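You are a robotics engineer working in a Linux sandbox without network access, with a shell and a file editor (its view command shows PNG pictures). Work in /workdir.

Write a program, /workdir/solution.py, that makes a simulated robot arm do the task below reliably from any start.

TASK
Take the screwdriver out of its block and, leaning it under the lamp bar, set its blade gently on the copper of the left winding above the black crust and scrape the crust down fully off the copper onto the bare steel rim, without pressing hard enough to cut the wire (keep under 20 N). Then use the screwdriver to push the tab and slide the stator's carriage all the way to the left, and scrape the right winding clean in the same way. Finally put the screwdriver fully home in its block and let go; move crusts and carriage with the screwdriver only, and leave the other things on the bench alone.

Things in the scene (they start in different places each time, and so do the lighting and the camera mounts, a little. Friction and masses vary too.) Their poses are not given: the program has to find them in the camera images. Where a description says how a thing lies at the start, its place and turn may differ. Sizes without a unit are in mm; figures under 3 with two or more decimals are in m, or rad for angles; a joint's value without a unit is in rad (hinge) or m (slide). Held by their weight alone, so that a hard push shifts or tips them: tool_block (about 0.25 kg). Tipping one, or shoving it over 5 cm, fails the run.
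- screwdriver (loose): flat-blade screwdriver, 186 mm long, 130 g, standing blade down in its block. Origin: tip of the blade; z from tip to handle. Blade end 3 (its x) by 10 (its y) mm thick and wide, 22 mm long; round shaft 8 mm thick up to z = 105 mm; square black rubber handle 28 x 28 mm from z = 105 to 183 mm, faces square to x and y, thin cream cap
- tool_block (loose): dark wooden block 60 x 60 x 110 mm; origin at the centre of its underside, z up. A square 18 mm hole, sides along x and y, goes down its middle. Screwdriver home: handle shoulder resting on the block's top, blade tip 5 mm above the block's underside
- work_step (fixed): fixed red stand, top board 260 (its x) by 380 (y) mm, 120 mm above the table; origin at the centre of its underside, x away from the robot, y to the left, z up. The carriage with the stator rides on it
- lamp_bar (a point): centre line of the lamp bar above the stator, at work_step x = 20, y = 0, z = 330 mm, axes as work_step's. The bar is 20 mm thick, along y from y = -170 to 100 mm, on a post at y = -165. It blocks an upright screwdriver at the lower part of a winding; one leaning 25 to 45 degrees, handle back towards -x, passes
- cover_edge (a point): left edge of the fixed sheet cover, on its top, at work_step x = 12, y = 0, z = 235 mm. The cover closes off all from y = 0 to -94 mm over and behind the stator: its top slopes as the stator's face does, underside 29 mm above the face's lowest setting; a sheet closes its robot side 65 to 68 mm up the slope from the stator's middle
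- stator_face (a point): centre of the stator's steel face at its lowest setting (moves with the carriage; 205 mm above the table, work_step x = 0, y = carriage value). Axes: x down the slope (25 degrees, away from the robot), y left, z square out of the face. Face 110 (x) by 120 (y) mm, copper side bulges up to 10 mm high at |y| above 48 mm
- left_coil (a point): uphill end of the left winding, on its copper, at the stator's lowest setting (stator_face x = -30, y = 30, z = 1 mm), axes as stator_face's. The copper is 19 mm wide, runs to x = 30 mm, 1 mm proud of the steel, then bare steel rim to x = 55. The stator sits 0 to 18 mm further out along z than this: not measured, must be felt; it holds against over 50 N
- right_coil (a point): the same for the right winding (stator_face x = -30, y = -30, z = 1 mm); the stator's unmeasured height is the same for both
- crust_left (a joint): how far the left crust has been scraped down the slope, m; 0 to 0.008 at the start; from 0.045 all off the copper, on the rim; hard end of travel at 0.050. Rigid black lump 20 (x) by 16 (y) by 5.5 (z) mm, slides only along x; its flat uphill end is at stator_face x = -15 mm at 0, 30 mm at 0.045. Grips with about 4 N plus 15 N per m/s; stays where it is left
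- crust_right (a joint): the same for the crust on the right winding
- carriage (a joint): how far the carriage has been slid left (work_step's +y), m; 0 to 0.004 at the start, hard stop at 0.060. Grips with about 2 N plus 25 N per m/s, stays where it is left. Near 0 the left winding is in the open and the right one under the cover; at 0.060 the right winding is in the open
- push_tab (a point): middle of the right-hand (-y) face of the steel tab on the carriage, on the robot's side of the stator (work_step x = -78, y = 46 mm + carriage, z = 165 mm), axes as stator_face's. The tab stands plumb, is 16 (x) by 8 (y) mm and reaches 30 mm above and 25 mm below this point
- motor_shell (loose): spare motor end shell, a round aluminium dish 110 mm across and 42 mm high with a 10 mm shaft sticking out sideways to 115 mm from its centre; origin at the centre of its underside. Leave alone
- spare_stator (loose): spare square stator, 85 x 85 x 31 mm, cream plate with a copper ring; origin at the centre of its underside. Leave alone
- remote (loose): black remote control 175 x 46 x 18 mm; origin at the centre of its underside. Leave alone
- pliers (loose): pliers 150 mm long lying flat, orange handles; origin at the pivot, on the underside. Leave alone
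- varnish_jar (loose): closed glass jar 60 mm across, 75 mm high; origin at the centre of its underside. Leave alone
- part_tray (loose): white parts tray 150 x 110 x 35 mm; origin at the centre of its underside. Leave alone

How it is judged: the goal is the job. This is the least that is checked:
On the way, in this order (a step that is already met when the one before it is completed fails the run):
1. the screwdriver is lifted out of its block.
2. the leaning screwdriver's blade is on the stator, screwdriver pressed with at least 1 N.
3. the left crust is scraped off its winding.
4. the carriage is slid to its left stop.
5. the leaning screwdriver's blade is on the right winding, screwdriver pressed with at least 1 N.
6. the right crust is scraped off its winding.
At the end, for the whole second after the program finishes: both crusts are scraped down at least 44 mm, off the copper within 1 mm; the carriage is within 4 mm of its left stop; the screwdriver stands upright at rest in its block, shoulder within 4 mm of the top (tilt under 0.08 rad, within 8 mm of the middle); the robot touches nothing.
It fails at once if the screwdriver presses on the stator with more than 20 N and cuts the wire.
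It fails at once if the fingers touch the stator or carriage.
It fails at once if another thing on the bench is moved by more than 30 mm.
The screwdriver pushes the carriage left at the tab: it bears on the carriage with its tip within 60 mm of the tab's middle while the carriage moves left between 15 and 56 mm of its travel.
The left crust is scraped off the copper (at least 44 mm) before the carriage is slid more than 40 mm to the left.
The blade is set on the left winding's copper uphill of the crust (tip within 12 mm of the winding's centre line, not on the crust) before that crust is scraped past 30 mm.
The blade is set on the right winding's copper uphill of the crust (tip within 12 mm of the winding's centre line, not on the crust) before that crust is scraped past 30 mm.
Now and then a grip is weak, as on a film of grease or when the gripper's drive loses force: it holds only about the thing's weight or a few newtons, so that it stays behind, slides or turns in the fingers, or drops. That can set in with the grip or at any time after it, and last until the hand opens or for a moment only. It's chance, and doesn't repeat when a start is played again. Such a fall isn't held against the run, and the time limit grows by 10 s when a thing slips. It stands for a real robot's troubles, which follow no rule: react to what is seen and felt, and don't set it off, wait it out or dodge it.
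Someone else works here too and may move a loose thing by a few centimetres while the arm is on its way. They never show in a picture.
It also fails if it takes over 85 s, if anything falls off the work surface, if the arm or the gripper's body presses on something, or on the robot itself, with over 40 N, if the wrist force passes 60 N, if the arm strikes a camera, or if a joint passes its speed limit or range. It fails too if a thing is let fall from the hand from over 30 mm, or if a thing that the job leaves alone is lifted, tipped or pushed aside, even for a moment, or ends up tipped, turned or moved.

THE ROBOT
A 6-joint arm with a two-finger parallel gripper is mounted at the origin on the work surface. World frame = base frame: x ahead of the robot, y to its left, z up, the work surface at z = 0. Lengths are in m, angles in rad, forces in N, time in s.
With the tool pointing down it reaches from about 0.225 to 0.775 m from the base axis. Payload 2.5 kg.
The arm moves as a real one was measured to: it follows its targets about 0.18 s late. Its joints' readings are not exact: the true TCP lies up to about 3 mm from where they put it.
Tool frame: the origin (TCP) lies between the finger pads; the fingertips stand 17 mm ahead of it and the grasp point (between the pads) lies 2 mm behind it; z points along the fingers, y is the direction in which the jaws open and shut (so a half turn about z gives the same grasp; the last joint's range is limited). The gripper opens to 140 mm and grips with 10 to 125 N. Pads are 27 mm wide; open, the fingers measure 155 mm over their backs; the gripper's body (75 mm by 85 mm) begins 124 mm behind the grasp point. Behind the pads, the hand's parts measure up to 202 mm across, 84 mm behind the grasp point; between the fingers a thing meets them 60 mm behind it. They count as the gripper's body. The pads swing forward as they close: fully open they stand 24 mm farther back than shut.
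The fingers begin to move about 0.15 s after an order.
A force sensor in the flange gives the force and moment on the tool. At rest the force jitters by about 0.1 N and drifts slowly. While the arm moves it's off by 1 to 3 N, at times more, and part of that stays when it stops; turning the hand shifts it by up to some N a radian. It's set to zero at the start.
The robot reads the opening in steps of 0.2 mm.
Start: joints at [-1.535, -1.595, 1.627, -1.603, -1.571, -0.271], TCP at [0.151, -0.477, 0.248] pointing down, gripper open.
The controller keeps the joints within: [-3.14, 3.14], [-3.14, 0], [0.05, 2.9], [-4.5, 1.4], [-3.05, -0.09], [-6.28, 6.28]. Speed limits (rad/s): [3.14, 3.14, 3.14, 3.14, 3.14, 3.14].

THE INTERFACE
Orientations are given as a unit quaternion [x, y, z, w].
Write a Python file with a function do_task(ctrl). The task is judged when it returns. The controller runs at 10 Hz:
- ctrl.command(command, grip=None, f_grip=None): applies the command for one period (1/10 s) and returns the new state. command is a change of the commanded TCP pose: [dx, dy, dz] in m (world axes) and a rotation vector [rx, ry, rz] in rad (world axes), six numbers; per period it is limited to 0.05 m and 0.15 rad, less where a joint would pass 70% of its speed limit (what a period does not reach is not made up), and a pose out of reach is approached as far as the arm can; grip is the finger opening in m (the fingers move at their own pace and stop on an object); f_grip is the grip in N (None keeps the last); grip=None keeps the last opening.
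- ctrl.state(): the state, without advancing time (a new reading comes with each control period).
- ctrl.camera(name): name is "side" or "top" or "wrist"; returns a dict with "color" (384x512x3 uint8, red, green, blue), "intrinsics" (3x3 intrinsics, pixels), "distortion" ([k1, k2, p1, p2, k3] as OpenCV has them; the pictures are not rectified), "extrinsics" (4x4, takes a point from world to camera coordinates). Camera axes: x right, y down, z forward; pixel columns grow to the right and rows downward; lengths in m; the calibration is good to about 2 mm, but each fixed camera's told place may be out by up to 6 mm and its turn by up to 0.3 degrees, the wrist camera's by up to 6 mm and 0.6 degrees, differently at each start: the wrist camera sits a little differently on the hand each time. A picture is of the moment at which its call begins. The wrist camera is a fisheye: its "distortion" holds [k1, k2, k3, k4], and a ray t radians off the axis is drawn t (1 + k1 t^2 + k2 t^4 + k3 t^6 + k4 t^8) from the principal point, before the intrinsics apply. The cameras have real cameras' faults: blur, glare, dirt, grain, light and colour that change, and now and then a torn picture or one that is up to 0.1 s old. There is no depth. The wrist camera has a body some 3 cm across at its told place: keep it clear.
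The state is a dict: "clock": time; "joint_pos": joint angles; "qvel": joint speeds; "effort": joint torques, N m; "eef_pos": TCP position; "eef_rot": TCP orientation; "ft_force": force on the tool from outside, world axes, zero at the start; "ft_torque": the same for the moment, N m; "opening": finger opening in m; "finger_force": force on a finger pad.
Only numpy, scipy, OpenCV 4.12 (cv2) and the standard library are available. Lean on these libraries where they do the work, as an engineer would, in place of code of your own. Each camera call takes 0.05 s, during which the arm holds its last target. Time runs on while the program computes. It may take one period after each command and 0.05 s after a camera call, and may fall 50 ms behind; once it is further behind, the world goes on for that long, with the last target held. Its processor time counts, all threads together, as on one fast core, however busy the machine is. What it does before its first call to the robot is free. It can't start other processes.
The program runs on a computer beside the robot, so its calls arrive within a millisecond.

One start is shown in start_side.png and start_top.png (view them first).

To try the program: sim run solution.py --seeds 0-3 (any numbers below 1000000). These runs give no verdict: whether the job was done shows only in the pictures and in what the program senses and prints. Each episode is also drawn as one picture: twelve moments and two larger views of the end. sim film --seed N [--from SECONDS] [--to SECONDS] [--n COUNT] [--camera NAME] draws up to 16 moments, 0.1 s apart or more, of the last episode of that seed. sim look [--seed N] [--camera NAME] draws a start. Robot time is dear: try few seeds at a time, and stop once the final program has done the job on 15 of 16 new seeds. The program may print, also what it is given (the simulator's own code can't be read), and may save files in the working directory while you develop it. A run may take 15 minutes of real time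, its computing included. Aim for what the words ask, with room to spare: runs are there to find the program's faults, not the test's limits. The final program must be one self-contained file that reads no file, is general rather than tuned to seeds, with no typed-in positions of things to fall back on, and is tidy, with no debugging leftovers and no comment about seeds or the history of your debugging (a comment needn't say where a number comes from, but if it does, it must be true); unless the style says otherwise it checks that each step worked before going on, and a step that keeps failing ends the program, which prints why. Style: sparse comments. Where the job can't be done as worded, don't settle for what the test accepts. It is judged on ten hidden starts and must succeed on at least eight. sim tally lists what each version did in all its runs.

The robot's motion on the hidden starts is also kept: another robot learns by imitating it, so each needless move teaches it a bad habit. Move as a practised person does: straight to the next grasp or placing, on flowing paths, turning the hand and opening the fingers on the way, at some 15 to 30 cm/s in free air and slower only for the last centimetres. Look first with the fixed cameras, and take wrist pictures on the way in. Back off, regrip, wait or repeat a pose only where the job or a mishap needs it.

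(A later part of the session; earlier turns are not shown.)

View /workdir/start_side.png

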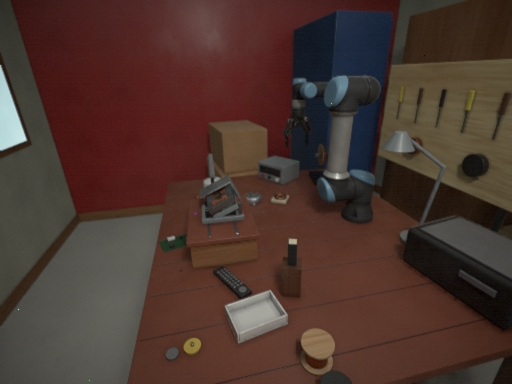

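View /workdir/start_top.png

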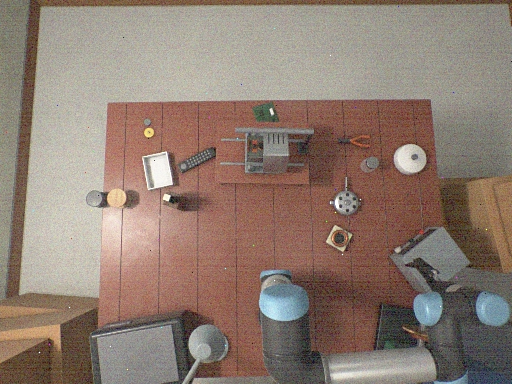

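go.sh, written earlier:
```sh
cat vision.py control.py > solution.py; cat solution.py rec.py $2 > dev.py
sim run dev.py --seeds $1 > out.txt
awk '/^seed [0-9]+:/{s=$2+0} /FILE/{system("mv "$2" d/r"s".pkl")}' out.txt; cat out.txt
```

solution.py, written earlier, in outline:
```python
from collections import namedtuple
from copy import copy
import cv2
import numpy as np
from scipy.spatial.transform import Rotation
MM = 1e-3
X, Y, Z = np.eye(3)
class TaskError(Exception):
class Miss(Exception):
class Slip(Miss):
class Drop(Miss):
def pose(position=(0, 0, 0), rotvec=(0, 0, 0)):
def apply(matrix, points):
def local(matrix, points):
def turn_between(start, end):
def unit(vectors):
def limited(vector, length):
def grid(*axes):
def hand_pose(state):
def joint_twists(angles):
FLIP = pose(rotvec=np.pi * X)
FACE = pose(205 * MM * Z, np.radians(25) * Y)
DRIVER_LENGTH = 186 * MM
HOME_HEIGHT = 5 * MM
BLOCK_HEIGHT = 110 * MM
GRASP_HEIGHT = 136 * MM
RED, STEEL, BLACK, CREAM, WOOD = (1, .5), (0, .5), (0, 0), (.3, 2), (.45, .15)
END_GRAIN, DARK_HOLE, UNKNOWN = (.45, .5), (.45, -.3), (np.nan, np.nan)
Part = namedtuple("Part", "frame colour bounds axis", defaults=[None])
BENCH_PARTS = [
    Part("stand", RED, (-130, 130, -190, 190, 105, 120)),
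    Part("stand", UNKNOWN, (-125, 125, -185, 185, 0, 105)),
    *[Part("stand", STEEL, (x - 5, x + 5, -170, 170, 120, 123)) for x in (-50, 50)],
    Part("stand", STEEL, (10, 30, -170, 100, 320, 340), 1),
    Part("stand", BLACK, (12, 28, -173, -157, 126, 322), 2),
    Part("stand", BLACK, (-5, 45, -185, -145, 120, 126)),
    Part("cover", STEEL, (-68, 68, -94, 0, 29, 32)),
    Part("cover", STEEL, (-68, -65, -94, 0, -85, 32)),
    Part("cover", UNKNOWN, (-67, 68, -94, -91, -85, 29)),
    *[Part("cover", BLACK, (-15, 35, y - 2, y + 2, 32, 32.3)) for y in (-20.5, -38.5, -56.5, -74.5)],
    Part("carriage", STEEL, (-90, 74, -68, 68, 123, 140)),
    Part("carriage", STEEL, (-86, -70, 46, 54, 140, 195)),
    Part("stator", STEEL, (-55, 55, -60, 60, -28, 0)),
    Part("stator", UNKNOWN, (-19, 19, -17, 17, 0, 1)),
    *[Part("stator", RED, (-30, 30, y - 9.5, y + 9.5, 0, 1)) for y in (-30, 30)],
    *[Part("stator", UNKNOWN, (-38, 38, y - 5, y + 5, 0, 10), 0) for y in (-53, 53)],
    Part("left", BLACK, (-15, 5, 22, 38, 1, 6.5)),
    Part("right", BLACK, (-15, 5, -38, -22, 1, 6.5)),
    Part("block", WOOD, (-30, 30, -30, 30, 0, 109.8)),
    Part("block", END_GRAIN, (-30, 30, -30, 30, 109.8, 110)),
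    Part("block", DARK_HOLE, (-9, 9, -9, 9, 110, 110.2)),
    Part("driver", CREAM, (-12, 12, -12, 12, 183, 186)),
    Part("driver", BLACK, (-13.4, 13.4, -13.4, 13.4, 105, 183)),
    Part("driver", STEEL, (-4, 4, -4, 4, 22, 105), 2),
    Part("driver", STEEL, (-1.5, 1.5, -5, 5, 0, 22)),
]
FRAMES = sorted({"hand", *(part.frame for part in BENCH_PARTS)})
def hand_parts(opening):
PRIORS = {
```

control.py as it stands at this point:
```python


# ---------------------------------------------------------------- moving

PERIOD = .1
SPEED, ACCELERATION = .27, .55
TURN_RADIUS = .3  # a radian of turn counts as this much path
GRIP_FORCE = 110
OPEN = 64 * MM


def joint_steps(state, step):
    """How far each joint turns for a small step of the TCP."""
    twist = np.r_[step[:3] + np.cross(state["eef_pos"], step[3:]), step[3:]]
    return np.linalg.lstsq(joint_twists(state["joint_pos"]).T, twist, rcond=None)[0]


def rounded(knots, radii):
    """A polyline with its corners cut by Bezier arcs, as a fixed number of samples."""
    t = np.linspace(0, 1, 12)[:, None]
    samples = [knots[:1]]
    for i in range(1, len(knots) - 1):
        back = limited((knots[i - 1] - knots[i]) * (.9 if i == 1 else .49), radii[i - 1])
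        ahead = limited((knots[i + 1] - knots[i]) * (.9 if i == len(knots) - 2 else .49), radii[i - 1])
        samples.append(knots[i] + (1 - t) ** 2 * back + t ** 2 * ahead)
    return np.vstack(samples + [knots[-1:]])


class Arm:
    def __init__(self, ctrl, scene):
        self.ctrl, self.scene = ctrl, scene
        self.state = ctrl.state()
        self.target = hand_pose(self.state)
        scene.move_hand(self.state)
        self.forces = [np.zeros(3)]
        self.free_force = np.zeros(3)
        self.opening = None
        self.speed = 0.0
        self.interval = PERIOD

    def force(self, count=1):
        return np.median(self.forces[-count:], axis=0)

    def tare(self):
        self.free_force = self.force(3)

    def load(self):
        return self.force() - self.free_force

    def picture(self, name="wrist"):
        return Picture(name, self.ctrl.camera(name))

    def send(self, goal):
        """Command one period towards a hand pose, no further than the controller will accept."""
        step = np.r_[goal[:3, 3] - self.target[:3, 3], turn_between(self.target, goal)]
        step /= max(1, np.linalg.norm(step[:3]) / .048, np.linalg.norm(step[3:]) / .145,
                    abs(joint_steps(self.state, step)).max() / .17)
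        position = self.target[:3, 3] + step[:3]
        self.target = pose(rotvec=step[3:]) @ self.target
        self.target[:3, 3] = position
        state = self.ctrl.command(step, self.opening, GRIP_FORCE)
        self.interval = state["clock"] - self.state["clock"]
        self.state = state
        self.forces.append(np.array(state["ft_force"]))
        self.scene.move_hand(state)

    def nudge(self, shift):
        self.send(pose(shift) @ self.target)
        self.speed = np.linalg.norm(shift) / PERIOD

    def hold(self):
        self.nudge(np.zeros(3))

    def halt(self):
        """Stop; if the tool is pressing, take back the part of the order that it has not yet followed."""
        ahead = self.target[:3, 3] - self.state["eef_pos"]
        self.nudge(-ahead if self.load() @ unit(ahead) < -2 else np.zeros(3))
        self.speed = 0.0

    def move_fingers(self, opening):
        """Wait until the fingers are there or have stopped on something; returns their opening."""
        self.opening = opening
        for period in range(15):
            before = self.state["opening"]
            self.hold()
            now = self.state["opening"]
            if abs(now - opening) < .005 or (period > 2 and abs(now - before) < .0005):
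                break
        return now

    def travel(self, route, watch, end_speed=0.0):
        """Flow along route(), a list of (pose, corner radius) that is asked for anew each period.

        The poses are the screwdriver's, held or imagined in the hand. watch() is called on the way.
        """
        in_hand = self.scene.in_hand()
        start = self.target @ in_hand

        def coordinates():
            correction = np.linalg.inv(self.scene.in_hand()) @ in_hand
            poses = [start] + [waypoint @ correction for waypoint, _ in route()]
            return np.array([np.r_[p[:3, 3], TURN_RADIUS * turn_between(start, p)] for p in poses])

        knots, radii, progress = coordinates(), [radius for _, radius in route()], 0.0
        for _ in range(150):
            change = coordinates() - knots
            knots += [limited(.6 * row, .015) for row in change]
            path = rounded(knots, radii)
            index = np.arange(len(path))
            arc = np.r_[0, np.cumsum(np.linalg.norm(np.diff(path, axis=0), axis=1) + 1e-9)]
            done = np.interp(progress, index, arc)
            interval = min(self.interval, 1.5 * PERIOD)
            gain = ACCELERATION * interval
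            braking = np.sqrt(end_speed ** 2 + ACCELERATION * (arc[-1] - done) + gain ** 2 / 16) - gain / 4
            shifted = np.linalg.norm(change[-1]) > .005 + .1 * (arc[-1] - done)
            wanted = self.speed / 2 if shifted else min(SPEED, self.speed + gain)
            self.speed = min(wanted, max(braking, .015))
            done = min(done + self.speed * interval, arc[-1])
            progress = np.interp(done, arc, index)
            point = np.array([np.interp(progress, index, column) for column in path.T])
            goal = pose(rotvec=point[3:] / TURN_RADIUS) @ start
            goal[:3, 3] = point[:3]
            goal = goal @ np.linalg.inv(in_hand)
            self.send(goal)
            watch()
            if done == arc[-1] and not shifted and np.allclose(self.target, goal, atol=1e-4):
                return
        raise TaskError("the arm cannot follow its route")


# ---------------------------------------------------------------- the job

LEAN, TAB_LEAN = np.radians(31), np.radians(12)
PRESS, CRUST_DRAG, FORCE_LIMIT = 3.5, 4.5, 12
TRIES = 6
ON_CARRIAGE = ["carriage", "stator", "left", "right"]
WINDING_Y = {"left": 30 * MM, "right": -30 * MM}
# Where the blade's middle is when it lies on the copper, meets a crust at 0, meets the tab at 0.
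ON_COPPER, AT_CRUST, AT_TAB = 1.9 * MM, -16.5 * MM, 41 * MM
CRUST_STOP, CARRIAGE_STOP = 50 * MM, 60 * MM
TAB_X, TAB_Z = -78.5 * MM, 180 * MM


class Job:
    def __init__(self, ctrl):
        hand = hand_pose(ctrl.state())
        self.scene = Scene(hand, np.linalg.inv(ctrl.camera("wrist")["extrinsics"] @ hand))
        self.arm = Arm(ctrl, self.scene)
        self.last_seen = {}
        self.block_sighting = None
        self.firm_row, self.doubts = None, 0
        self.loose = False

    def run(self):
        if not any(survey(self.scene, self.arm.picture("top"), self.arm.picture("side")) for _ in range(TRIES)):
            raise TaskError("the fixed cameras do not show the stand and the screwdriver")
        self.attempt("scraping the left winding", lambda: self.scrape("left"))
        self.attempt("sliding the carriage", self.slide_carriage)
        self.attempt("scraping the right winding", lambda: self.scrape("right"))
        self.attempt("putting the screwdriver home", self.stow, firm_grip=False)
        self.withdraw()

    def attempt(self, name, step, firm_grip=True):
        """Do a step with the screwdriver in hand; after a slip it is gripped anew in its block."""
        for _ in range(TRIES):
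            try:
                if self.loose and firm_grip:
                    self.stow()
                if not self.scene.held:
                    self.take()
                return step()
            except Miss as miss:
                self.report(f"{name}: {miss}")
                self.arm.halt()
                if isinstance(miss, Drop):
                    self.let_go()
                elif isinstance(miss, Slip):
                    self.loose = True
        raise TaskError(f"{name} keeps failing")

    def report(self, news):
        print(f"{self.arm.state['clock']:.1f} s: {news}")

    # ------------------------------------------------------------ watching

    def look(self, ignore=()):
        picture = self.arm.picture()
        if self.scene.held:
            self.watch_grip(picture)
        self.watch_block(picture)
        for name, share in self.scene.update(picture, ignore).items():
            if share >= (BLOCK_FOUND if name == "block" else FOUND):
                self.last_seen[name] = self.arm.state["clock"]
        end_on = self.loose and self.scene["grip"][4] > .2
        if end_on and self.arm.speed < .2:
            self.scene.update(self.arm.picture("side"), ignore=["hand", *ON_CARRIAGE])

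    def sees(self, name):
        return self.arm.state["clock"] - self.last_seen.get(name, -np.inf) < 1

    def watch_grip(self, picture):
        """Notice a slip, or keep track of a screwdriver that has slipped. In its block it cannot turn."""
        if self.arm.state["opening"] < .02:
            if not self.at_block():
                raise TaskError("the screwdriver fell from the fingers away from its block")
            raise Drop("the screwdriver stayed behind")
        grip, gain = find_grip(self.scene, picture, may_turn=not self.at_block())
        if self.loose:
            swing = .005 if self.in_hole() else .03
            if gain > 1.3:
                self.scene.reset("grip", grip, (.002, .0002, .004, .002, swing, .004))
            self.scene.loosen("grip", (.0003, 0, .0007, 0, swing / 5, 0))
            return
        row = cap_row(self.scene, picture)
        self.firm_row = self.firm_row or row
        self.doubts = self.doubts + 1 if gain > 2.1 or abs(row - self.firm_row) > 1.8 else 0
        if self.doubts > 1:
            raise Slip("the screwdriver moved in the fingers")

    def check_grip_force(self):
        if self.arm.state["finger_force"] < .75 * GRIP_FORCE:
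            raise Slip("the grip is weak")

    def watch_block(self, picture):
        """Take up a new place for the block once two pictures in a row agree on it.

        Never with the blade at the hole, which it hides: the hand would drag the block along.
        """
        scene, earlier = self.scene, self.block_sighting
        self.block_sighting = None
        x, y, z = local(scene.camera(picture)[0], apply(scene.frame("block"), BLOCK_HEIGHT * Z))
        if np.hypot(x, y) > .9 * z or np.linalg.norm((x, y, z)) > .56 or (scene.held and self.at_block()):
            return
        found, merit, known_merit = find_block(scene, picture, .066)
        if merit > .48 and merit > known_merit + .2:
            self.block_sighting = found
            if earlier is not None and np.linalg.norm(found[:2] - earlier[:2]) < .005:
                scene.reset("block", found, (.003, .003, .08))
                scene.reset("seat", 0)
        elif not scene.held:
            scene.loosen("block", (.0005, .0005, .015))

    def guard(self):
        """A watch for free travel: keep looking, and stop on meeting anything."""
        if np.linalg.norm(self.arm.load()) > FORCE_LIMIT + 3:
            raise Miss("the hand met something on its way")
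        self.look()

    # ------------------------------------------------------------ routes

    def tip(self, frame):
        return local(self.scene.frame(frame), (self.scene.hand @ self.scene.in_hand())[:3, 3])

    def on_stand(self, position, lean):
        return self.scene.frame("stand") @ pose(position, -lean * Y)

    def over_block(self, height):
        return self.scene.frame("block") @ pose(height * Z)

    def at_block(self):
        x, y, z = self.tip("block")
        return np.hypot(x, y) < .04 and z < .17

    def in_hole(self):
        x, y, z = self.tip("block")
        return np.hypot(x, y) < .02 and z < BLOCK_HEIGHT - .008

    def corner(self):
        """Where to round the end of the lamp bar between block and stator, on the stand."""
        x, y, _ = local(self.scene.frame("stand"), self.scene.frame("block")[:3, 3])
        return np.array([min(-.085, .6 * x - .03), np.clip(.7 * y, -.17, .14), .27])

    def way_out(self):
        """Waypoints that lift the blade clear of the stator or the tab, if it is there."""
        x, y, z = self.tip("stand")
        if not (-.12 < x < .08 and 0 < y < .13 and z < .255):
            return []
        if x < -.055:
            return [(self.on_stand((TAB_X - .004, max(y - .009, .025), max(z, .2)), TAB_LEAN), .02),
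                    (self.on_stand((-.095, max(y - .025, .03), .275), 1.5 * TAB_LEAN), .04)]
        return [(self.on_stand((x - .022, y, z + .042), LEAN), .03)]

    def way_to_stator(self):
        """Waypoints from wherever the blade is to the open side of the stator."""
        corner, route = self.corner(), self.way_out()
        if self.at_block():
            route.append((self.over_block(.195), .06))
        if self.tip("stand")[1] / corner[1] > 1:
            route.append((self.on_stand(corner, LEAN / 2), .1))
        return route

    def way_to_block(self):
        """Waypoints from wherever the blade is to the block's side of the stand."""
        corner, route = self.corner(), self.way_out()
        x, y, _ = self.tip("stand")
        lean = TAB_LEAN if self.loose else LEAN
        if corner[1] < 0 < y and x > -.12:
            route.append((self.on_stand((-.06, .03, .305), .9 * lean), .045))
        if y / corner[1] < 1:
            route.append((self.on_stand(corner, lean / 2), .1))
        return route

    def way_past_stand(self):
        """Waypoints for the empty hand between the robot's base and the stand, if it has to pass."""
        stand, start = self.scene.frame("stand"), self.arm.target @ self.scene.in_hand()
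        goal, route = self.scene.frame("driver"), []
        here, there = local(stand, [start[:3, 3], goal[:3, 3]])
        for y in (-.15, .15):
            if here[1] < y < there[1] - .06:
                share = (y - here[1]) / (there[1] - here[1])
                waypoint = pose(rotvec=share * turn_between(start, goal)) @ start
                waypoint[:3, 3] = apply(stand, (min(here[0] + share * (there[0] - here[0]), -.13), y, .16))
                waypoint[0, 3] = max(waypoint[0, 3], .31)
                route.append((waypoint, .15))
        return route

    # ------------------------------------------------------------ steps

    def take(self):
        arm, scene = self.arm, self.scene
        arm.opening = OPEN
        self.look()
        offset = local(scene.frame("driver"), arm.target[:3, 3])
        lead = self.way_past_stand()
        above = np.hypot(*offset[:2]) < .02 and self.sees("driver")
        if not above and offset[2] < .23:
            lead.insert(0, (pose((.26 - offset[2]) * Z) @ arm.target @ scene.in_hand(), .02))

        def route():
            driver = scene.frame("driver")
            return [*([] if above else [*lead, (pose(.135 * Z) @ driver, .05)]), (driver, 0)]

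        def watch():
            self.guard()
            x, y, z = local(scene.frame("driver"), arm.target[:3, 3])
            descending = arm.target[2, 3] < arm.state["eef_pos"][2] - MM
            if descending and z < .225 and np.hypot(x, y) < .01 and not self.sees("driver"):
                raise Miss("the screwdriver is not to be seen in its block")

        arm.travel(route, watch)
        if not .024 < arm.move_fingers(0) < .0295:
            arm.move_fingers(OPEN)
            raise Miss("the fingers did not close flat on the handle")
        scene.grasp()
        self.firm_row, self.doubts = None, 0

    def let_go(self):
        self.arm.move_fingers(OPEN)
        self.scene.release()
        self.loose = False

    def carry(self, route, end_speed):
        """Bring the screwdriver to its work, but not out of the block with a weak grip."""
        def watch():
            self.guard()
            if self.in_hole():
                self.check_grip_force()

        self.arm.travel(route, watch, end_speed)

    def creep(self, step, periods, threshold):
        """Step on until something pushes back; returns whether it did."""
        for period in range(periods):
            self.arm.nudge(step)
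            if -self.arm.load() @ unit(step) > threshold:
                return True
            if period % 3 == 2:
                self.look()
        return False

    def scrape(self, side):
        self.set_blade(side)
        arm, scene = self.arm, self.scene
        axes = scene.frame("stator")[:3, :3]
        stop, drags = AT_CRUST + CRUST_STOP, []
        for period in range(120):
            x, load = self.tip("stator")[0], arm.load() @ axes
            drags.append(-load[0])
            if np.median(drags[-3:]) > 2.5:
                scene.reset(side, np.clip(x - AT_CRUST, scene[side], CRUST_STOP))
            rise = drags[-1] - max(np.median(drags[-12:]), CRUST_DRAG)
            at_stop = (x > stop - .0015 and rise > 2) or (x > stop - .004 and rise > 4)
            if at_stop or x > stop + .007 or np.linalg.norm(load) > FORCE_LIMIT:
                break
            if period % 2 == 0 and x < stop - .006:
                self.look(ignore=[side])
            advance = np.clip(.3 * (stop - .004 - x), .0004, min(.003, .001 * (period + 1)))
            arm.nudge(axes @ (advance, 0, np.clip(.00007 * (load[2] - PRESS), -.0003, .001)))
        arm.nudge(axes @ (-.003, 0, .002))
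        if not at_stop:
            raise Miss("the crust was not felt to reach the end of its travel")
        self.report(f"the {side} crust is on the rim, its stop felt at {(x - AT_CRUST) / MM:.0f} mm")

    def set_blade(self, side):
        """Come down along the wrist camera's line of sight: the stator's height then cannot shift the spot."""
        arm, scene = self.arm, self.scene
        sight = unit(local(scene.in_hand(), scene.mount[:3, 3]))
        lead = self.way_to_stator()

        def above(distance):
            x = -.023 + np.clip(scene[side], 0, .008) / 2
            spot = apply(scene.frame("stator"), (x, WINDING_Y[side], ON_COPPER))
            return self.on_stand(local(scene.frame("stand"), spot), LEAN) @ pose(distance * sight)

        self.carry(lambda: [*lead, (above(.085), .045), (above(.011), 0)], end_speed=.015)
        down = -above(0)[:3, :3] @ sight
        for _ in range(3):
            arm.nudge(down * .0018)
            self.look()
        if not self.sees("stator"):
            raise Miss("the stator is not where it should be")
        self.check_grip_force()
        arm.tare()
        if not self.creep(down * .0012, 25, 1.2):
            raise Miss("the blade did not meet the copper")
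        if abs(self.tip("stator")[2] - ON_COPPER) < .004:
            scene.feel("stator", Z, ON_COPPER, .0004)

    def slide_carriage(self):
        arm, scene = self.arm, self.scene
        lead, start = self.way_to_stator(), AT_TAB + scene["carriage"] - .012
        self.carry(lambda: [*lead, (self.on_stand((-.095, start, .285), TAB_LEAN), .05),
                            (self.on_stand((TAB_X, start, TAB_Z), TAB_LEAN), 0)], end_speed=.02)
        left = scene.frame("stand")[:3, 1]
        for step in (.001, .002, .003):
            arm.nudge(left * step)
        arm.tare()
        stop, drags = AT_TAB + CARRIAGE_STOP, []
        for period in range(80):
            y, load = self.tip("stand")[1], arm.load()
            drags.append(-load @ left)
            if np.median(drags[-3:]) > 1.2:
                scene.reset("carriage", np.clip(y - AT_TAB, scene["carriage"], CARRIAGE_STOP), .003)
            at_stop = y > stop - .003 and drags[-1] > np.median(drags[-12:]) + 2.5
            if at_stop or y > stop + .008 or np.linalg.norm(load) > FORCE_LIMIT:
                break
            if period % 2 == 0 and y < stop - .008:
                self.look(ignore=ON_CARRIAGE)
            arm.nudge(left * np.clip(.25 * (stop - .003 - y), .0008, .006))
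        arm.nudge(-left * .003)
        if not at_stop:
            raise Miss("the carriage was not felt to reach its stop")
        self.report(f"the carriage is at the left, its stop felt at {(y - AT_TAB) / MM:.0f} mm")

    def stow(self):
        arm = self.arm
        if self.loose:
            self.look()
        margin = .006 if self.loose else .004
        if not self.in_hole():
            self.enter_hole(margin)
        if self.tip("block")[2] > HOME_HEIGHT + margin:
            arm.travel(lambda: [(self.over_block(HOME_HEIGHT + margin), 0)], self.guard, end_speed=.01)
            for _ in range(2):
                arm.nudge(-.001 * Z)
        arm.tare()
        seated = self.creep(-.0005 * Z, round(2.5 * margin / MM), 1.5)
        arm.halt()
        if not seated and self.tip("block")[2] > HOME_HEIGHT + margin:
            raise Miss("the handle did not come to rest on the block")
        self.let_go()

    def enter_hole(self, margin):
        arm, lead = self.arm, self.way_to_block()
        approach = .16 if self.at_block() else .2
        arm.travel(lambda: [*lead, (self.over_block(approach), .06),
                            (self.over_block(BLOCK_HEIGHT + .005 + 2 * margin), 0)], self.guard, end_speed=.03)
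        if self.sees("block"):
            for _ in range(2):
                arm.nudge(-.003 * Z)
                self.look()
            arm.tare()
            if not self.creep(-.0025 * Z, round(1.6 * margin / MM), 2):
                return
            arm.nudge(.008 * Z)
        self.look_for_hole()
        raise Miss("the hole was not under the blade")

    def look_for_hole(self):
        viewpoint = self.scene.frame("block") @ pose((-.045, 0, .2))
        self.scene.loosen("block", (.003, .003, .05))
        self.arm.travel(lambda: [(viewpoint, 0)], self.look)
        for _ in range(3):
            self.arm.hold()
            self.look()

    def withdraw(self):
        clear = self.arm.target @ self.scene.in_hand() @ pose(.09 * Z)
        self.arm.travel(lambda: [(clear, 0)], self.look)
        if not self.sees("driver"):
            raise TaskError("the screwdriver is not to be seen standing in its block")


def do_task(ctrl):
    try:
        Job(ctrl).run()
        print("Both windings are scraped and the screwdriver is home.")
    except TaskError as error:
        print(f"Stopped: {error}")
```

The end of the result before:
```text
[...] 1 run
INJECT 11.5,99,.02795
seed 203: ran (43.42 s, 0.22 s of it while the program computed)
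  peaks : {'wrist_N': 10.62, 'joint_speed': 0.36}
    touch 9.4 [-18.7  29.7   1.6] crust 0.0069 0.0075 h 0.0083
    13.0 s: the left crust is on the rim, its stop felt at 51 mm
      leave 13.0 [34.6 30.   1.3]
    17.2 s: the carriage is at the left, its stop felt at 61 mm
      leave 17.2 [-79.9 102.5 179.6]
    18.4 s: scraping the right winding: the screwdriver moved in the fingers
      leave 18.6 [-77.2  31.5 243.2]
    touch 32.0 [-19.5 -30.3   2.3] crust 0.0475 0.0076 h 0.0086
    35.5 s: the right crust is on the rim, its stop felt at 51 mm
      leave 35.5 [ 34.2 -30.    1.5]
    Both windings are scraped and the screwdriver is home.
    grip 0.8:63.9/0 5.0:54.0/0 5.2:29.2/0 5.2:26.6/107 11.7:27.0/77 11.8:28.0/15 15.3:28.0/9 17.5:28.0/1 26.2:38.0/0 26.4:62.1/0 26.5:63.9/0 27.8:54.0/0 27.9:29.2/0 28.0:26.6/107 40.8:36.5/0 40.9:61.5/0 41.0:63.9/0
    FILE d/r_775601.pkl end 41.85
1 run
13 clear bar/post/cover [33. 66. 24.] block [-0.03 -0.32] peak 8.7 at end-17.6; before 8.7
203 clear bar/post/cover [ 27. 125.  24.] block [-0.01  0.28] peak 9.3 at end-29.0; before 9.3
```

```bash
cd /workdir && cat rec.py dv.py ev.py; python3 - <<'E'
import solution as V
from dv import *
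P,L=load('13')
for p in P[2:]:
    if 'post' not in p: continue
    sc=scene_at(V,p)
    if sc.held:
        tip=V.local(sc.frame('stator'),sc.frame('driver')[:3,3])
        print(p.get('t'),(tip*1000).round(1),[round(float(sc[n])*1000,1) for n in('stator','left','right')],(sc['stand']*1000).round(1),(sc['grip']*1000).round(1))
        if tip[0]>0 and tip[2]<.005:break
E
```

View /workdir/w.png

```text

import pickle,traceback
np.set_printoptions(suppress=True,linewidth=200)
_do=do_task
class _C:
    def __init__(s,c): s.c=c;s.log=[];s.pics=[];s.job=None
    def state(s): return s.c.state()
    def command(s,*a,**k):
        r=s.c.command(*a,**k);s.log.append((s.job.arm.target.copy(),r));return r
    def camera(s,n):
        r=s.c.camera(n)
        if not hasattr(s.job,'arm'): return r
        sc=s.job.scene
        s.pics.append(dict(r,name=n,t=s.job.arm.state['clock'],pre=_snap(sc)));return r
def _snap(sc):
    return {k:(v.copy() if hasattr(v,'copy') else v) for k,v in sc.__dict__.items()}
def do_task(ctrl):
    c=_C(ctrl);i0=Job.__init__;u0=Scene.update
    def init(self,ct): c.job=self;i0(self,ct)
    def upd(self,*a,**k):
        r=u0(self,*a,**k);c.pics[-1]['post']=_snap(self);c.pics[-1]['shares']=r;return r
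    f0=Scene.feel;h0=Job.way_out
    def feel(self,*a): print('touch %.1f'%c.job.arm.state['clock'],(c.job.tip('stator')*1000).round(1),'crust',self['left'].round(4),self['right'].round(4),'h',self['stator'].round(4));f0(self,*a)
    def wo(self):
        r=h0(self)
        if r:print('  leave %.1f'%self.arm.state['clock'],(self.tip('stator' if len(r)==1 else 'stand')*1000).round(1))
        return r
    r0=Scene.reset
    def rs(self,n,v,*a):
        if n=='block' and a: print('  refound %.1f'%c.job.arm.state['clock'],(v-self[n]).round(3))
        r0(self,n,v,*a)
    Scene.reset=rs;Scene.feel=feel;Job.way_out=wo
    Job.__init__=init;Scene.update=upd
    try: _do(c)
    except Exception: print(traceback.format_exc())
    finally:
        Scene.reset=r0;Scene.feel=f0;Job.way_out=h0;Job.__init__=i0;Scene.update=u0
        for p in c.pics: p['color']=cv2.imencode('.jpg',p['color'],[cv2.IMWRITE_JPEG_QUALITY,94,cv2.IMWRITE_JPEG_SAMPLING_FACTOR,cv2.IMWRITE_JPEG_SAMPLING_FACTOR_444])[1]
        ev=[];last=None
        for _,q in c.log:
            k=(q['opening']*1000,q['finger_force'])
            if last is None or abs(k[0]-last[0])>.5 or abs(k[1]-last[1])>5: ev.append('%.1f:%.1f/%.0f'%(q['clock'],*k));last=k
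        print('grip',*ev[3:])
        fn='d/r_%d.pkl'%int(abs(c.pics[0]['extrinsics'][0][3])*1e7)
        print('FILE',fn,'end',c.log[-1][1]['clock'] if c.log else 0);pickle.dump((c.pics,c.log),open(fn,'wb'))
import numpy as np,cv2
def overlay(V,sc,pic,color,center=None,half=60,z=4):
    cam,_,o=sc.view(pic);px=pic.project(V.local(cam,o.points))
    c=pic.project(V.local(cam,np.array(center))).astype(int)
    x0=int(np.clip(c[0]-half,0,512-2*half));y0=int(np.clip(c[1]-half,0,384-2*half))
    im=cv2.resize(color[y0:y0+2*half,x0:x0+2*half],None,fx=z,fy=z,interpolation=cv2.INTER_CUBIC)[...,::-1].copy()
    for p in (px-(x0,y0)+.5)*z-.5: cv2.circle(im,tuple(np.round(p).astype(int).tolist()),1,(0,255,0),-1)
    return im
def sheet(I,n,fn='w.png'):
    I=list(I)
    while len(I)%n:I.append(I[0]*0)
    cv2.imwrite(fn,np.vstack([np.hstack(I[i:i+n]) for i in range(0,len(I),n)]))
def fs(d): return ' '.join(f'{k[:4]}={v:.2f}' for k,v in sorted(d.items()))
np.set_printoptions(precision=4,suppress=True,linewidth=200)
import pickle
def load(seed):
    P,L=pickle.load(open(f'd/r{seed}.pkl','rb'))
    for p in P:p['color']=cv2.imdecode(p['color'],1)
    return P,L
def scene_at(V,p,key='post'):
    sc=V.Scene(0,0);sc.__dict__.update({k:(v.copy() if hasattr(v,'copy') else v) for k,v in p.get(key,p['pre']).items()});return sc
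import sys,types
from dv import *
from multiprocessing import Pool
SE='0 1 5 6 10 13 100 101 102 103 104 105 203 9 11 12 14'.split()
def one(a):
    sd,src=a;V=types.ModuleType('V');exec(src,V.__dict__);P,L=load(sd)
    if sd in('9','11','12','14'):V.GRASP_HEIGHT=.146
    if sd=='1':return None
    sc=V.Scene(P[0]['pre']['hand'],P[0]['pre']['mount']);sc.move_hand(L[0][1]);top,side=V.Picture('top',P[0]),V.Picture('side',P[1]);V.survey(sc,top,side)
    pics={p['t']:p for p in P[2:] if p['name']=='wrist'};prev=None
    for i,(_,s) in enumerate(L):
        sc.move_hand(s);p=pics.get(s['clock'])
        if p:
            o=scene_at(V,p,'pre')
            if o.held and not sc.held:sc.grasp()
            if sc.held and not o.held:return None
            if abs(o['block']-sc['block'])[2]>.1:sc.reset('block',o['block'],(.003,.003,.08))
            if not sc.held:sc.loosen('block',(.0005,.0005,.015))
            pic=V.Picture('wrist',p);sc.update(pic)
            t=V.local(o.frame('stator'),o.frame('driver')[:3,3])
            if sc.held and abs(t[0]+.025)<.012 and abs(t[1]-.03)<.01 and t[2]<.0075:break
    F=sc.frame('stator');H=sc.in_hand();S=[s for _,s in L[i:i+75]];f=np.array([s['ft_force'] for s in S]);f=(f-np.median(f[:3],0))@F[:3,:3];T=np.array([V.local(F,(V.hand_pose(s)@H)[:3,3]) for s in S])*1000
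    j=np.argmax(f[:,2]>1.3);k=np.argmax((f[:,0]<np.median(f[(T[:,0]>5)&(T[:,0]<28),0])-1.4)&(T[:,0]>25));c=np.argmax(f[:,0]<-3.2);cr=50-(T[k,0]-.4-(T[c,0]+T[c-1,0])/2)
    dz,dx=T[j,2]-1.9,T[k,0]-33.8
    return (int(sd),sc['stator']*1000,dz,dx,dx+dz*1.04,sc['left']*1000-cr),overlay(V,sc,pic,p['color'],F[:3,3]+F[:3,1]*.02,24,8)
def ev(src,show=False):
    with Pool(4) as p:R=[r for r in p.map(one,[(s,src) for s in SE]) if r]
    A=np.array([r[0] for r in R],float)
    if show:print('seed h dz dx landing crust');print(A.round(1));sheet([r[1] for r in R],5)
    print('mean',A[:,2:].mean(0).round(1),'sd',A[:,2:].std(0).round(1),'max',abs(A[:,2:]).max(0).round(1))
if __name__=='__main__':ev(open('vision.py').read(),True)
3.95 [  57.1 -319.8 -202. ] [8.3, 4.1, 4.0] [ 653.4   19.1 -123.9] [ 0.1  0.  -0.   0.   0.9 -0. ]
```

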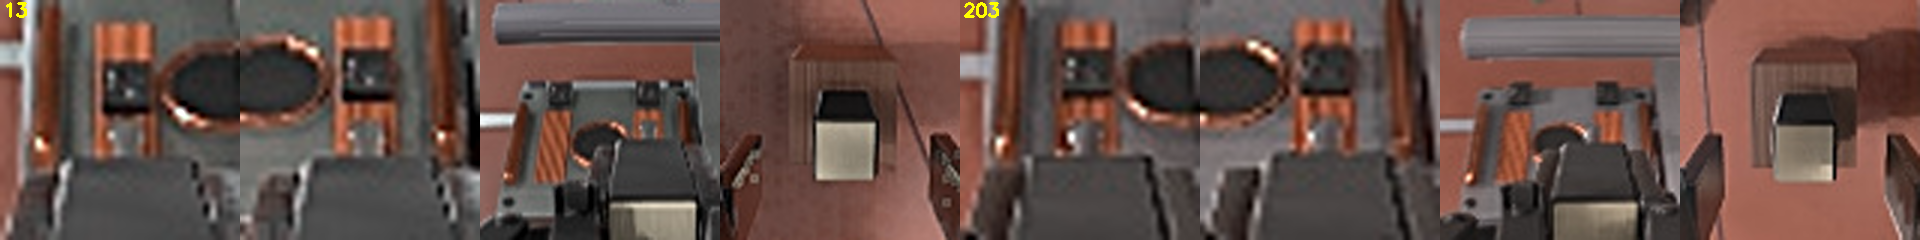

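```bash
cd /workdir && python3 - <<'E'
import solution as V
from dv import *
P,L=load('13')
for p in P[2:]:
    if 'post' not in p or not 6.5<p['t']<10: continue
    sc=scene_at(V,p)
    tip=V.local(sc.frame('stator'),sc.frame('driver')[:3,3])
    print(round(p['t'],2),(tip*1000).round(1),[round(float(sc[n])*1000,1) for n in('stator','left','right')],(sc['stand']*1000).round(1),(sc['grip']*1000).round(1),fs(p['shares']))
F=sc.frame('stator');H=sc.in_hand()
for _,s in L:
    if 8<s['clock']<12.6: print(round(s['clock'],2),(V.local(F,(V.hand_pose(s)@H)[:3,3])*1000).round(1),(np.array(s['ft_force'])@F[:3,:3]).round(1))
E
```

```text
6.65 [-57.4  25.2  39. ] [6.1, 3.7, 4.0] [ 650.9   18.  -111. ] [ 0.4  0.1  0.3  1.1  0.6 -0.7] bloc=1.00 carr=1.00 cove=0.99 driv=1.00 hand=1.00 left=0.40 stan=0.92 stat=0.68
6.8 [-43.8  28.5  27.2] [5.5, 0.6, 4.0] [ 650.9   17.9 -110.8] [ 0.4  0.1  0.2  1.1  0.8 -0.6] bloc=0.98 carr=1.00 cove=1.00 driv=0.94 hand=0.67 left=0.58 stan=0.88 stat=0.78
6.95 [-35.   29.2  17.9] [5.2, -0.3, 4.0] [ 650.8   17.8 -110.7] [ 0.4  0.1  0.2  1.   1.2 -0.5] bloc=1.00 carr=1.00 cove=1.00 driv=0.98 hand=0.67 left=0.67 stan=0.86 stat=0.78
7.1 [-30.8  29.5  12.6] [4.8, -0.9, 4.0] [ 650.8   17.8 -110.5] [ 0.4  0.1  0.2  1.1  1.4 -0.5] bloc=0.96 carr=1.00 cove=0.99 driv=0.98 hand=0.50 left=0.83 stan=0.85 stat=0.88
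7.25 [-28.8  29.5  10.5] [4.4, -0.9, 4.0] [ 650.8   17.9 -110.4] [ 0.4  0.1  0.2  1.2  1.6 -0.4] bloc=0.96 carr=1.00 cove=0.98 driv=0.98 hand=0.67 left=0.92 stan=0.85 stat=0.88
7.4 [-27.3  29.5   9.3] [4.2, -0.9, 4.0] [ 650.8   17.9 -110.2] [ 0.5  0.1  0.2  1.3  1.7 -0.4] bloc=0.96 carr=1.00 cove=0.98 driv=1.00 hand=0.67 left=0.92 stan=0.84 stat=0.88
7.75 [-24.5  29.5   6.6] [4.1, -0.9, 4.0] [ 650.8   17.9 -110.1] [ 0.5  0.1  0.2  1.3  1.9 -0.3] bloc=1.00 carr=1.00 cove=0.99 driv=0.98 hand=0.50 left=0.75 stan=0.85 stat=0.91
8.1 [-21.9  29.5   4.2] [3.9, -0.8, 4.0] [ 650.9   17.9 -110. ] [ 0.5  0.1  0.2  1.3  2.  -0.2] bloc=0.98 carr=1.00 cove=0.98 driv=1.00 hand=0.67 left=0.79 stan=0.85 stat=0.91
8.45 [-19.3  29.4   1.9] [3.8, -0.7, 4.0] [ 650.9   17.9 -109.9] [ 0.5  0.1  0.2  1.3  2.2 -0.2] bloc=0.98 carr=1.00 cove=0.99 driv=0.98 hand=0.67 left=0.57 stan=0.85 stat=0.91
8.8 [-16.7  29.4  -0.2] [3.7, -0.7, 4.0] [ 650.9   17.9 -109.8] [ 0.5  0.1  0.3  1.3  2.3 -0.2] bloc=0.96 carr=1.00 cove=0.99 driv=0.98 hand=0.60 left=0.50 stan=0.80 stat=0.86
8.95 [-15.9  29.4   0.9] [2.6, -0.3, 4.0] [ 651.1   17.9 -110. ] [ 0.6  0.1  0.5  1.4  2.7 -0.1] bloc=0.98 carr=0.93 cove=0.99 driv=0.98 hand=0.50 stan=0.82 stat=0.88
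9.2 [-14.2  29.3   0.6] [2.6, -0.3, 4.0] [ 651.1   17.9 -110. ] [ 0.6  0.1  0.5  1.4  2.8 -0. ] bloc=1.00 carr=0.93 cove=0.99 driv=0.98 hand=0.50 stan=0.81 stat=0.89
9.45 [-10.3  29.3   0.6] [2.7, 6.2, 4.0] [ 651.1   17.9 -109.9] [ 0.7  0.1  0.5  1.4  3.  -0. ] bloc=1.00 carr=0.93 cove=0.99 driv=0.96 hand=0.25 stan=0.86 stat=0.88
9.7 [-4.6 29.3  0.6] [2.8, 11.9, 4.0] [ 651.1   17.9 -109.9] [0.7 0.1 0.5 1.3 3.1 0. ] bloc=1.00 carr=1.00 cove=1.00 driv=0.94 hand=0.25 stan=0.84 stat=0.78
9.95 [ 1.4 29.3  0.6] [3.0, 17.9, 4.0] [ 651.1   17.9 -109.8] [0.7 0.1 0.5 1.3 3.3 0.1] bloc=0.98 carr=1.00 cove=1.00 driv=0.96 stan=0.85 stat=0.77
8.1 [-22.1  29.4   5.8] [ 0.2 -2.1 -1.9]
8.25 [-21.   29.4   4.7] [ 0.5 -1.8 -2.1]
8.35 [-20.4  29.4   4.1] [ 0.5 -1.5 -2.1]
8.45 [-19.6  29.4   3.3] [ 0.9 -1.6 -1.6]
8.6 [-18.5  29.4   2.2] [ 0.8 -1.6 -1.8]
8.7 [-17.8  29.4   1.6] [ 0.8 -2.1 -1.7]
8.8 [-17.   29.4   1.1] [ 0.1 -1.8 -0.6]
8.95 [-15.8  29.4   0.6] [-0.4 -1.9  1.1]
9.1 [-14.9  29.4   0.2] [-0.3 -2.   2.8]
9.2 [-14.2  29.4   0.3] [-4.7 -1.9  4.1]
9.35 [-12.3  29.3   0.4] [-4.9 -2.3  4.1]
9.45 [-10.3  29.3   0.4] [-5.  -1.9  4.1]
9.6 [-6.9 29.3  0.4] [-4.9 -2.1  4.1]
9.7 [-4.6 29.3  0.5] [-4.5 -2.4  3.9]
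9.85 [-1.  29.3  0.6] [-4.7 -2.   3.3]
9.95 [ 1.4 29.3  0.6] [-4.8 -2.2  3. ]
10.1 [ 5.  29.3  0.7] [-4.9 -2.1  2.8]
10.2 [ 7.3 29.3  0.7] [-4.5 -1.9  2.3]
10.35 [10.9 29.3  0.7] [-5.  -2.5  2.5]
10.45 [13.3 29.3  0.7] [-4.9 -2.4  2.4]
10.6 [16.9 29.3  0.8] [-4.4 -3.   2.4]
10.7 [19.4 29.2  0.8] [-4.6 -2.2  2.6]
10.85 [22.9 29.2  0.8] [-4.1 -2.1  2.1]
10.95 [25.3 29.3  0.9] [-4.5 -2.3  2.4]
11.1 [28.2 29.2  0.8] [-4.4 -2.4  1.9]
11.2 [29.4 29.2  0.9] [-3.9 -2.4  1.8]
11.3 [30.3 29.2  0.9] [-4.4 -2.1  2.1]
11.4 [30.9 29.3  0.6] [-2.4 -1.9  0.7]
11.5 [31.3 29.4  0.5] [-2.8 -1.8 -0. ]
11.6 [31.7 29.4  0.4] [-3.  -1.9  0.1]
11.7 [32.1 29.4  0.3] [-3.5 -2.2  0.2]
11.8 [32.5 29.4  0.3] [-4.  -2.1  0.4]
11.9 [32.9 29.4  0.2] [-3.7 -2.1  0.7]
12.0 [33.4 29.4  0.1] [-3.5 -2.   0.7]
12.1 [33.8 29.4  0.1] [-3.6 -2.1  0.9]
12.2 [34.2 29.4  0.1] [-3.8 -1.9  1.3]
12.3 [34.5 29.4  0.2] [-8.  -2.2  2.7]
12.4 [34.6 29.4  0.3] [-6.8 -2.   1.8]
12.5 [33.2 29.4  0.5] [ 1.7 -1.6 -2.2]
```

```bash
cd /workdir && python3 - <<'E'
s=open('control.py').read()
s=s.replace('''            arm.nudge(down * .0018)
''','''            gap = (above(0) - arm.target @ scene.in_hand())[:3, 3]
            arm.nudge(down * .0018 + limited(gap - down * (gap @ down), .0015))
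''')
open('control.py','w').write(s)
E
sh go.sh 13,11; python3 chk.py 13 11
```

View /workdir/w.png

```text
seed 13: ran (31.28 s, 0.13 s of it while the program computed)
  peaks : {'wrist_N': 9.21, 'joint_speed': 0.38}
    touch 8.7 [-19.   29.8  -0.1] crust -0.0002 0.004 h 0.0033
    12.2 s: the left crust is on the rim, its stop felt at 51 mm
      leave 12.2 [34.6 29.9  0. ]
    16.3 s: the carriage is at the left, its stop felt at 60 mm
      leave 16.3 [-79.5 101.  179.6]
    touch 19.3 [-19.6 -30.    1. ] crust 0.0459 0.0038 h 0.0027
    22.9 s: the right crust is on the rim, its stop felt at 51 mm
      leave 22.9 [ 34.6 -29.8   0.6]
    Both windings are scraped and the screwdriver is home.
    grip 0.8:63.9/0 3.5:54.0/0 3.6:29.2/0 3.8:26.6/107 28.7:36.5/0 28.8:61.3/0 28.9:63.9/0
    FILE d/r_723586.pkl end 29.8
seed 11: ran (31.36 s, 0.16 s of it while the program computed)
  peaks : {'wrist_N': 15.53, 'joint_speed': 0.36}
    touch 9.2 [-20.1  29.9   0.7] crust 0.0028 0.0046 h 0.003
    12.8 s: the left crust is on the rim, its stop felt at 51 mm
      leave 12.8 [34.6 30.1  0.3]
    16.9 s: the carriage is at the left, its stop felt at 60 mm
      leave 16.9 [-79.9 101.4 179.1]
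    touch 19.8 [-21.3 -30.    1.1] crust 0.0464 0.0016 h 0.0028
    23.5 s: the right crust is on the rim, its stop felt at 51 mm
      leave 23.5 [ 34.7 -29.5   0.4]
    Both windings are scraped and the screwdriver is home.
    grip 0.8:63.9/0 4.8:54.0/0 4.8:29.2/0 5.0:26.6/107 28.8:36.5/0 28.9:61.5/0 28.9:63.9/0
    FILE d/r_807770.pkl end 29.85
2 run
13 clear bar/post/cover [33. 66. 24.] block [-0.03 -0.32] peak 8.7 at end-13.5; before 8.7
11 clear bar/post/cover [ 33. 125.  23.] block [-0.25  0.15] peak 16.3 at end-1.3; before 10.2
```

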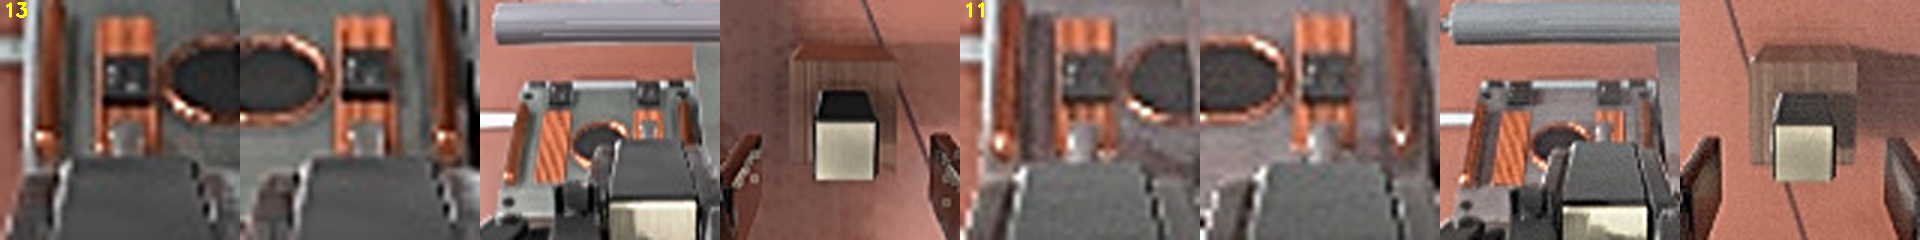

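```bash
cd /workdir && cat vision.py control.py > solution.py; python3 -m pyflakes solution.py; md5sum solution.py; sim run solution.py --seeds 300-303 | tee -a final.txt
```

```text
d33cebfe052ab4c2d3e08e8fe1ca0663  solution.py
seed 300: ran (32.7 s)
  peaks (forces smoothed over 0.04 s; joint_speed as a share of its limit): {'wrist_N': 10.69, 'joint_speed': 0.37}
  printed:
    12.8 s: the left crust is on the rim, its stop felt at 52 mm
    16.9 s: the carriage is at the left, its stop felt at 60 mm
    23.4 s: the right crust is on the rim, its stop felt at 51 mm
    Both windings are scraped and the screwdriver is home.
seed 301: ran (30.9 s)
  peaks (forces smoothed over 0.04 s; joint_speed as a share of its limit): {'wrist_N': 10.06, 'joint_speed': 0.37}
  printed:
    11.8 s: the left crust is on the rim, its stop felt at 51 mm
    15.9 s: the carriage is at the left, its stop felt at 60 mm
    22.5 s: the right crust is on the rim, its stop felt at 51 mm
    Both windings are scraped and the screwdriver is home.
seed 302: ran (31.55 s)
  peaks (forces smoothed over 0.04 s; joint_speed as a share of its limit): {'wrist_N': 9.28, 'joint_speed': 0.37}
  printed:
    13.0 s: the left crust is on the rim, its stop felt at 51 mm
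    17.1 s: the carriage is at the left, its stop felt at 60 mm
    23.8 s: the right crust is on the rim, its stop felt at 51 mm
    Both windings are scraped and the screwdriver is home.
seed 303: ran (33.25 s)
  peaks (forces smoothed over 0.04 s; joint_speed as a share of its limit): {'wrist_N': 9.09, 'joint_speed': 0.37}
  printed:
    4.2 s: scraping the left winding: the grip is weak
    14.8 s: the left crust is on the rim, its stop felt at 51 mm
    18.9 s: the carriage is at the left, its stop felt at 60 mm
    25.1 s: the right crust is on the rim, its stop felt at 50 mm
    Both windings are scraped and the screwdriver is home.
seed 300 drawn, picture: /workdir/pics/film_76_300.png
seed 301 drawn, picture: /workdir/pics/film_76_301.png
seed 302 drawn, picture: /workdir/pics/film_76_302.png
seed 303 drawn, picture: /workdir/pics/film_76_303.png
4 run
```

View /workdir/pics/film_76_303.png

```bash
cd /workdir && sim run solution.py --seeds 304-307 | tee -a final.txt; python3 -c "
import cv2;print(cv2.imread('pics/film_76_303.png').shape)"
```

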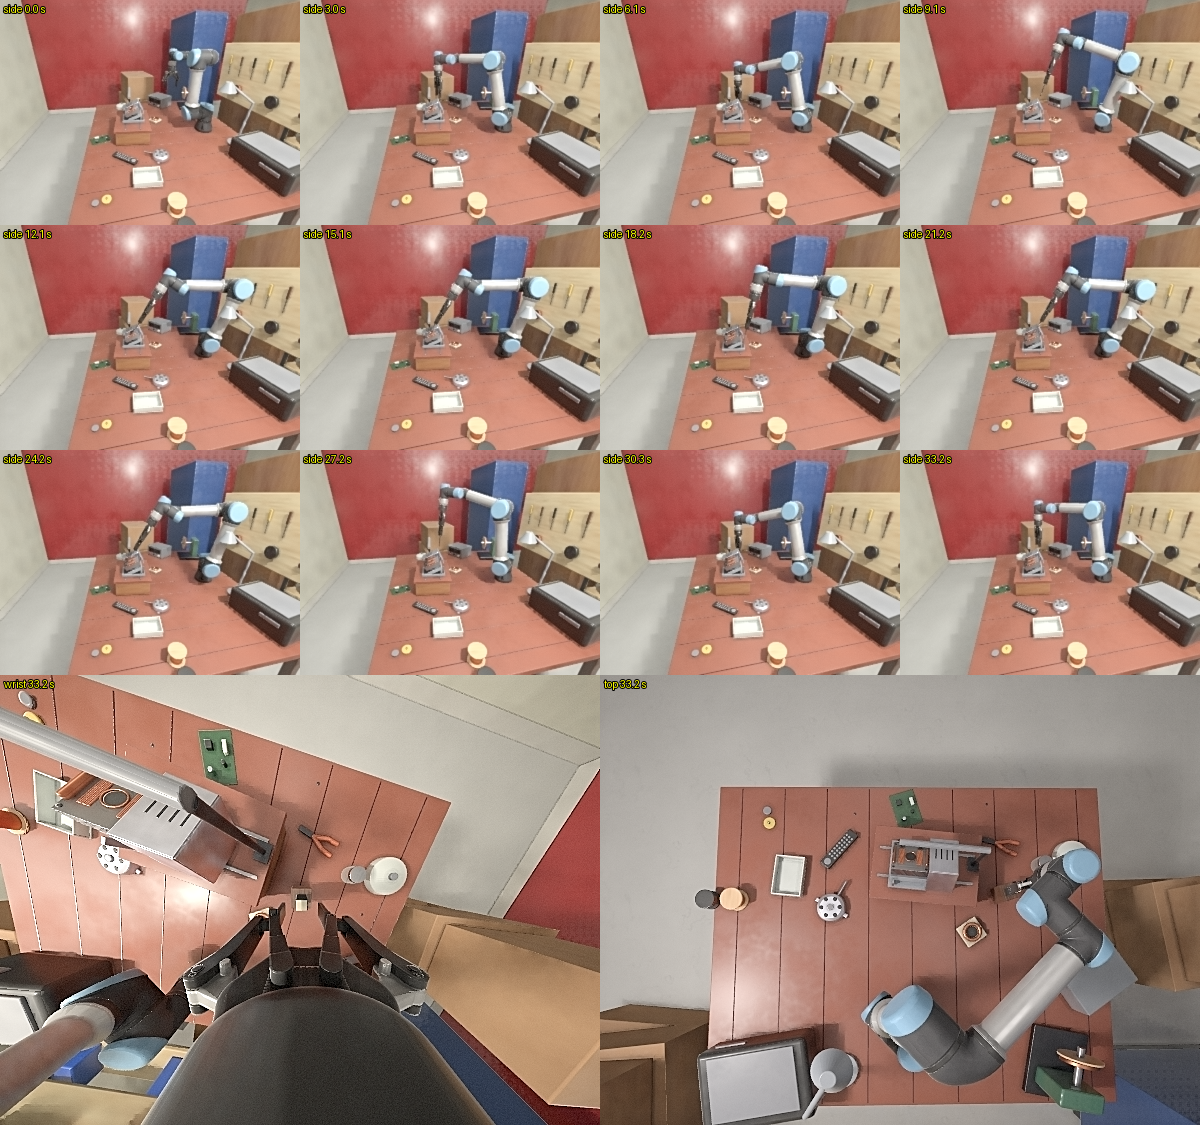

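```text
seed 304: ran (32.6 s)
  peaks (forces smoothed over 0.04 s; joint_speed as a share of its limit): {'wrist_N': 10.89, 'joint_speed': 0.37}
  printed:
    14.1 s: the left crust is on the rim, its stop felt at 51 mm
    18.2 s: the carriage is at the left, its stop felt at 60 mm
    24.8 s: the right crust is on the rim, its stop felt at 51 mm
    Both windings are scraped and the screwdriver is home.
seed 305: ran (20.35 s)
  peaks (forces smoothed over 0.04 s; joint_speed as a share of its limit): {'wrist_N': 24.27, 'joint_speed': 0.23}
  printed:
    3.8 s: scraping the left winding: the grip is weak
    10.7 s: scraping the left winding: the crust was not felt to reach the end of its travel
    12.7 s: scraping the left winding: the crust was not felt to reach the end of its travel
    14.8 s: scraping the left winding: the crust was not felt to reach the end of its travel
    16.9 s: scraping the left winding: the crust was not felt to reach the end of its travel
    18.9 s: scraping the left winding: the crust was not felt to reach the end of its travel
    Stopped: scraping the left winding keeps failing
seed 306: ran (32.4 s)
  peaks (forces smoothed over 0.04 s; joint_speed as a share of its limit): {'wrist_N': 10.54, 'joint_speed': 0.37}
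  printed:
    12.3 s: the left crust is on the rim, its stop felt at 53 mm
    16.4 s: the carriage is at the left, its stop felt at 60 mm
    23.1 s: the right crust is on the rim, its stop felt at 52 mm
    Both windings are scraped and the screwdriver is home.
seed 307: ran (31.9 s)
  peaks (forces smoothed over 0.04 s; joint_speed as a share of its limit): {'wrist_N': 9.79, 'joint_speed': 0.36}
  printed:
    12.4 s: the left crust is on the rim, its stop felt at 52 mm
    16.6 s: the carriage is at the left, its stop felt at 60 mm
    23.2 s: the right crust is on the rim, its stop felt at 52 mm
    Both windings are scraped and the screwdriver is home.
seed 304 drawn, picture: /workdir/pics/film_80_304.png
seed 305 drawn, picture: /workdir/pics/film_80_305.png
seed 306 drawn, picture: /workdir/pics/film_80_306.png
seed 307 drawn, picture: /workdir/pics/film_80_307.png
4 run
(1125, 1200, 3)
```

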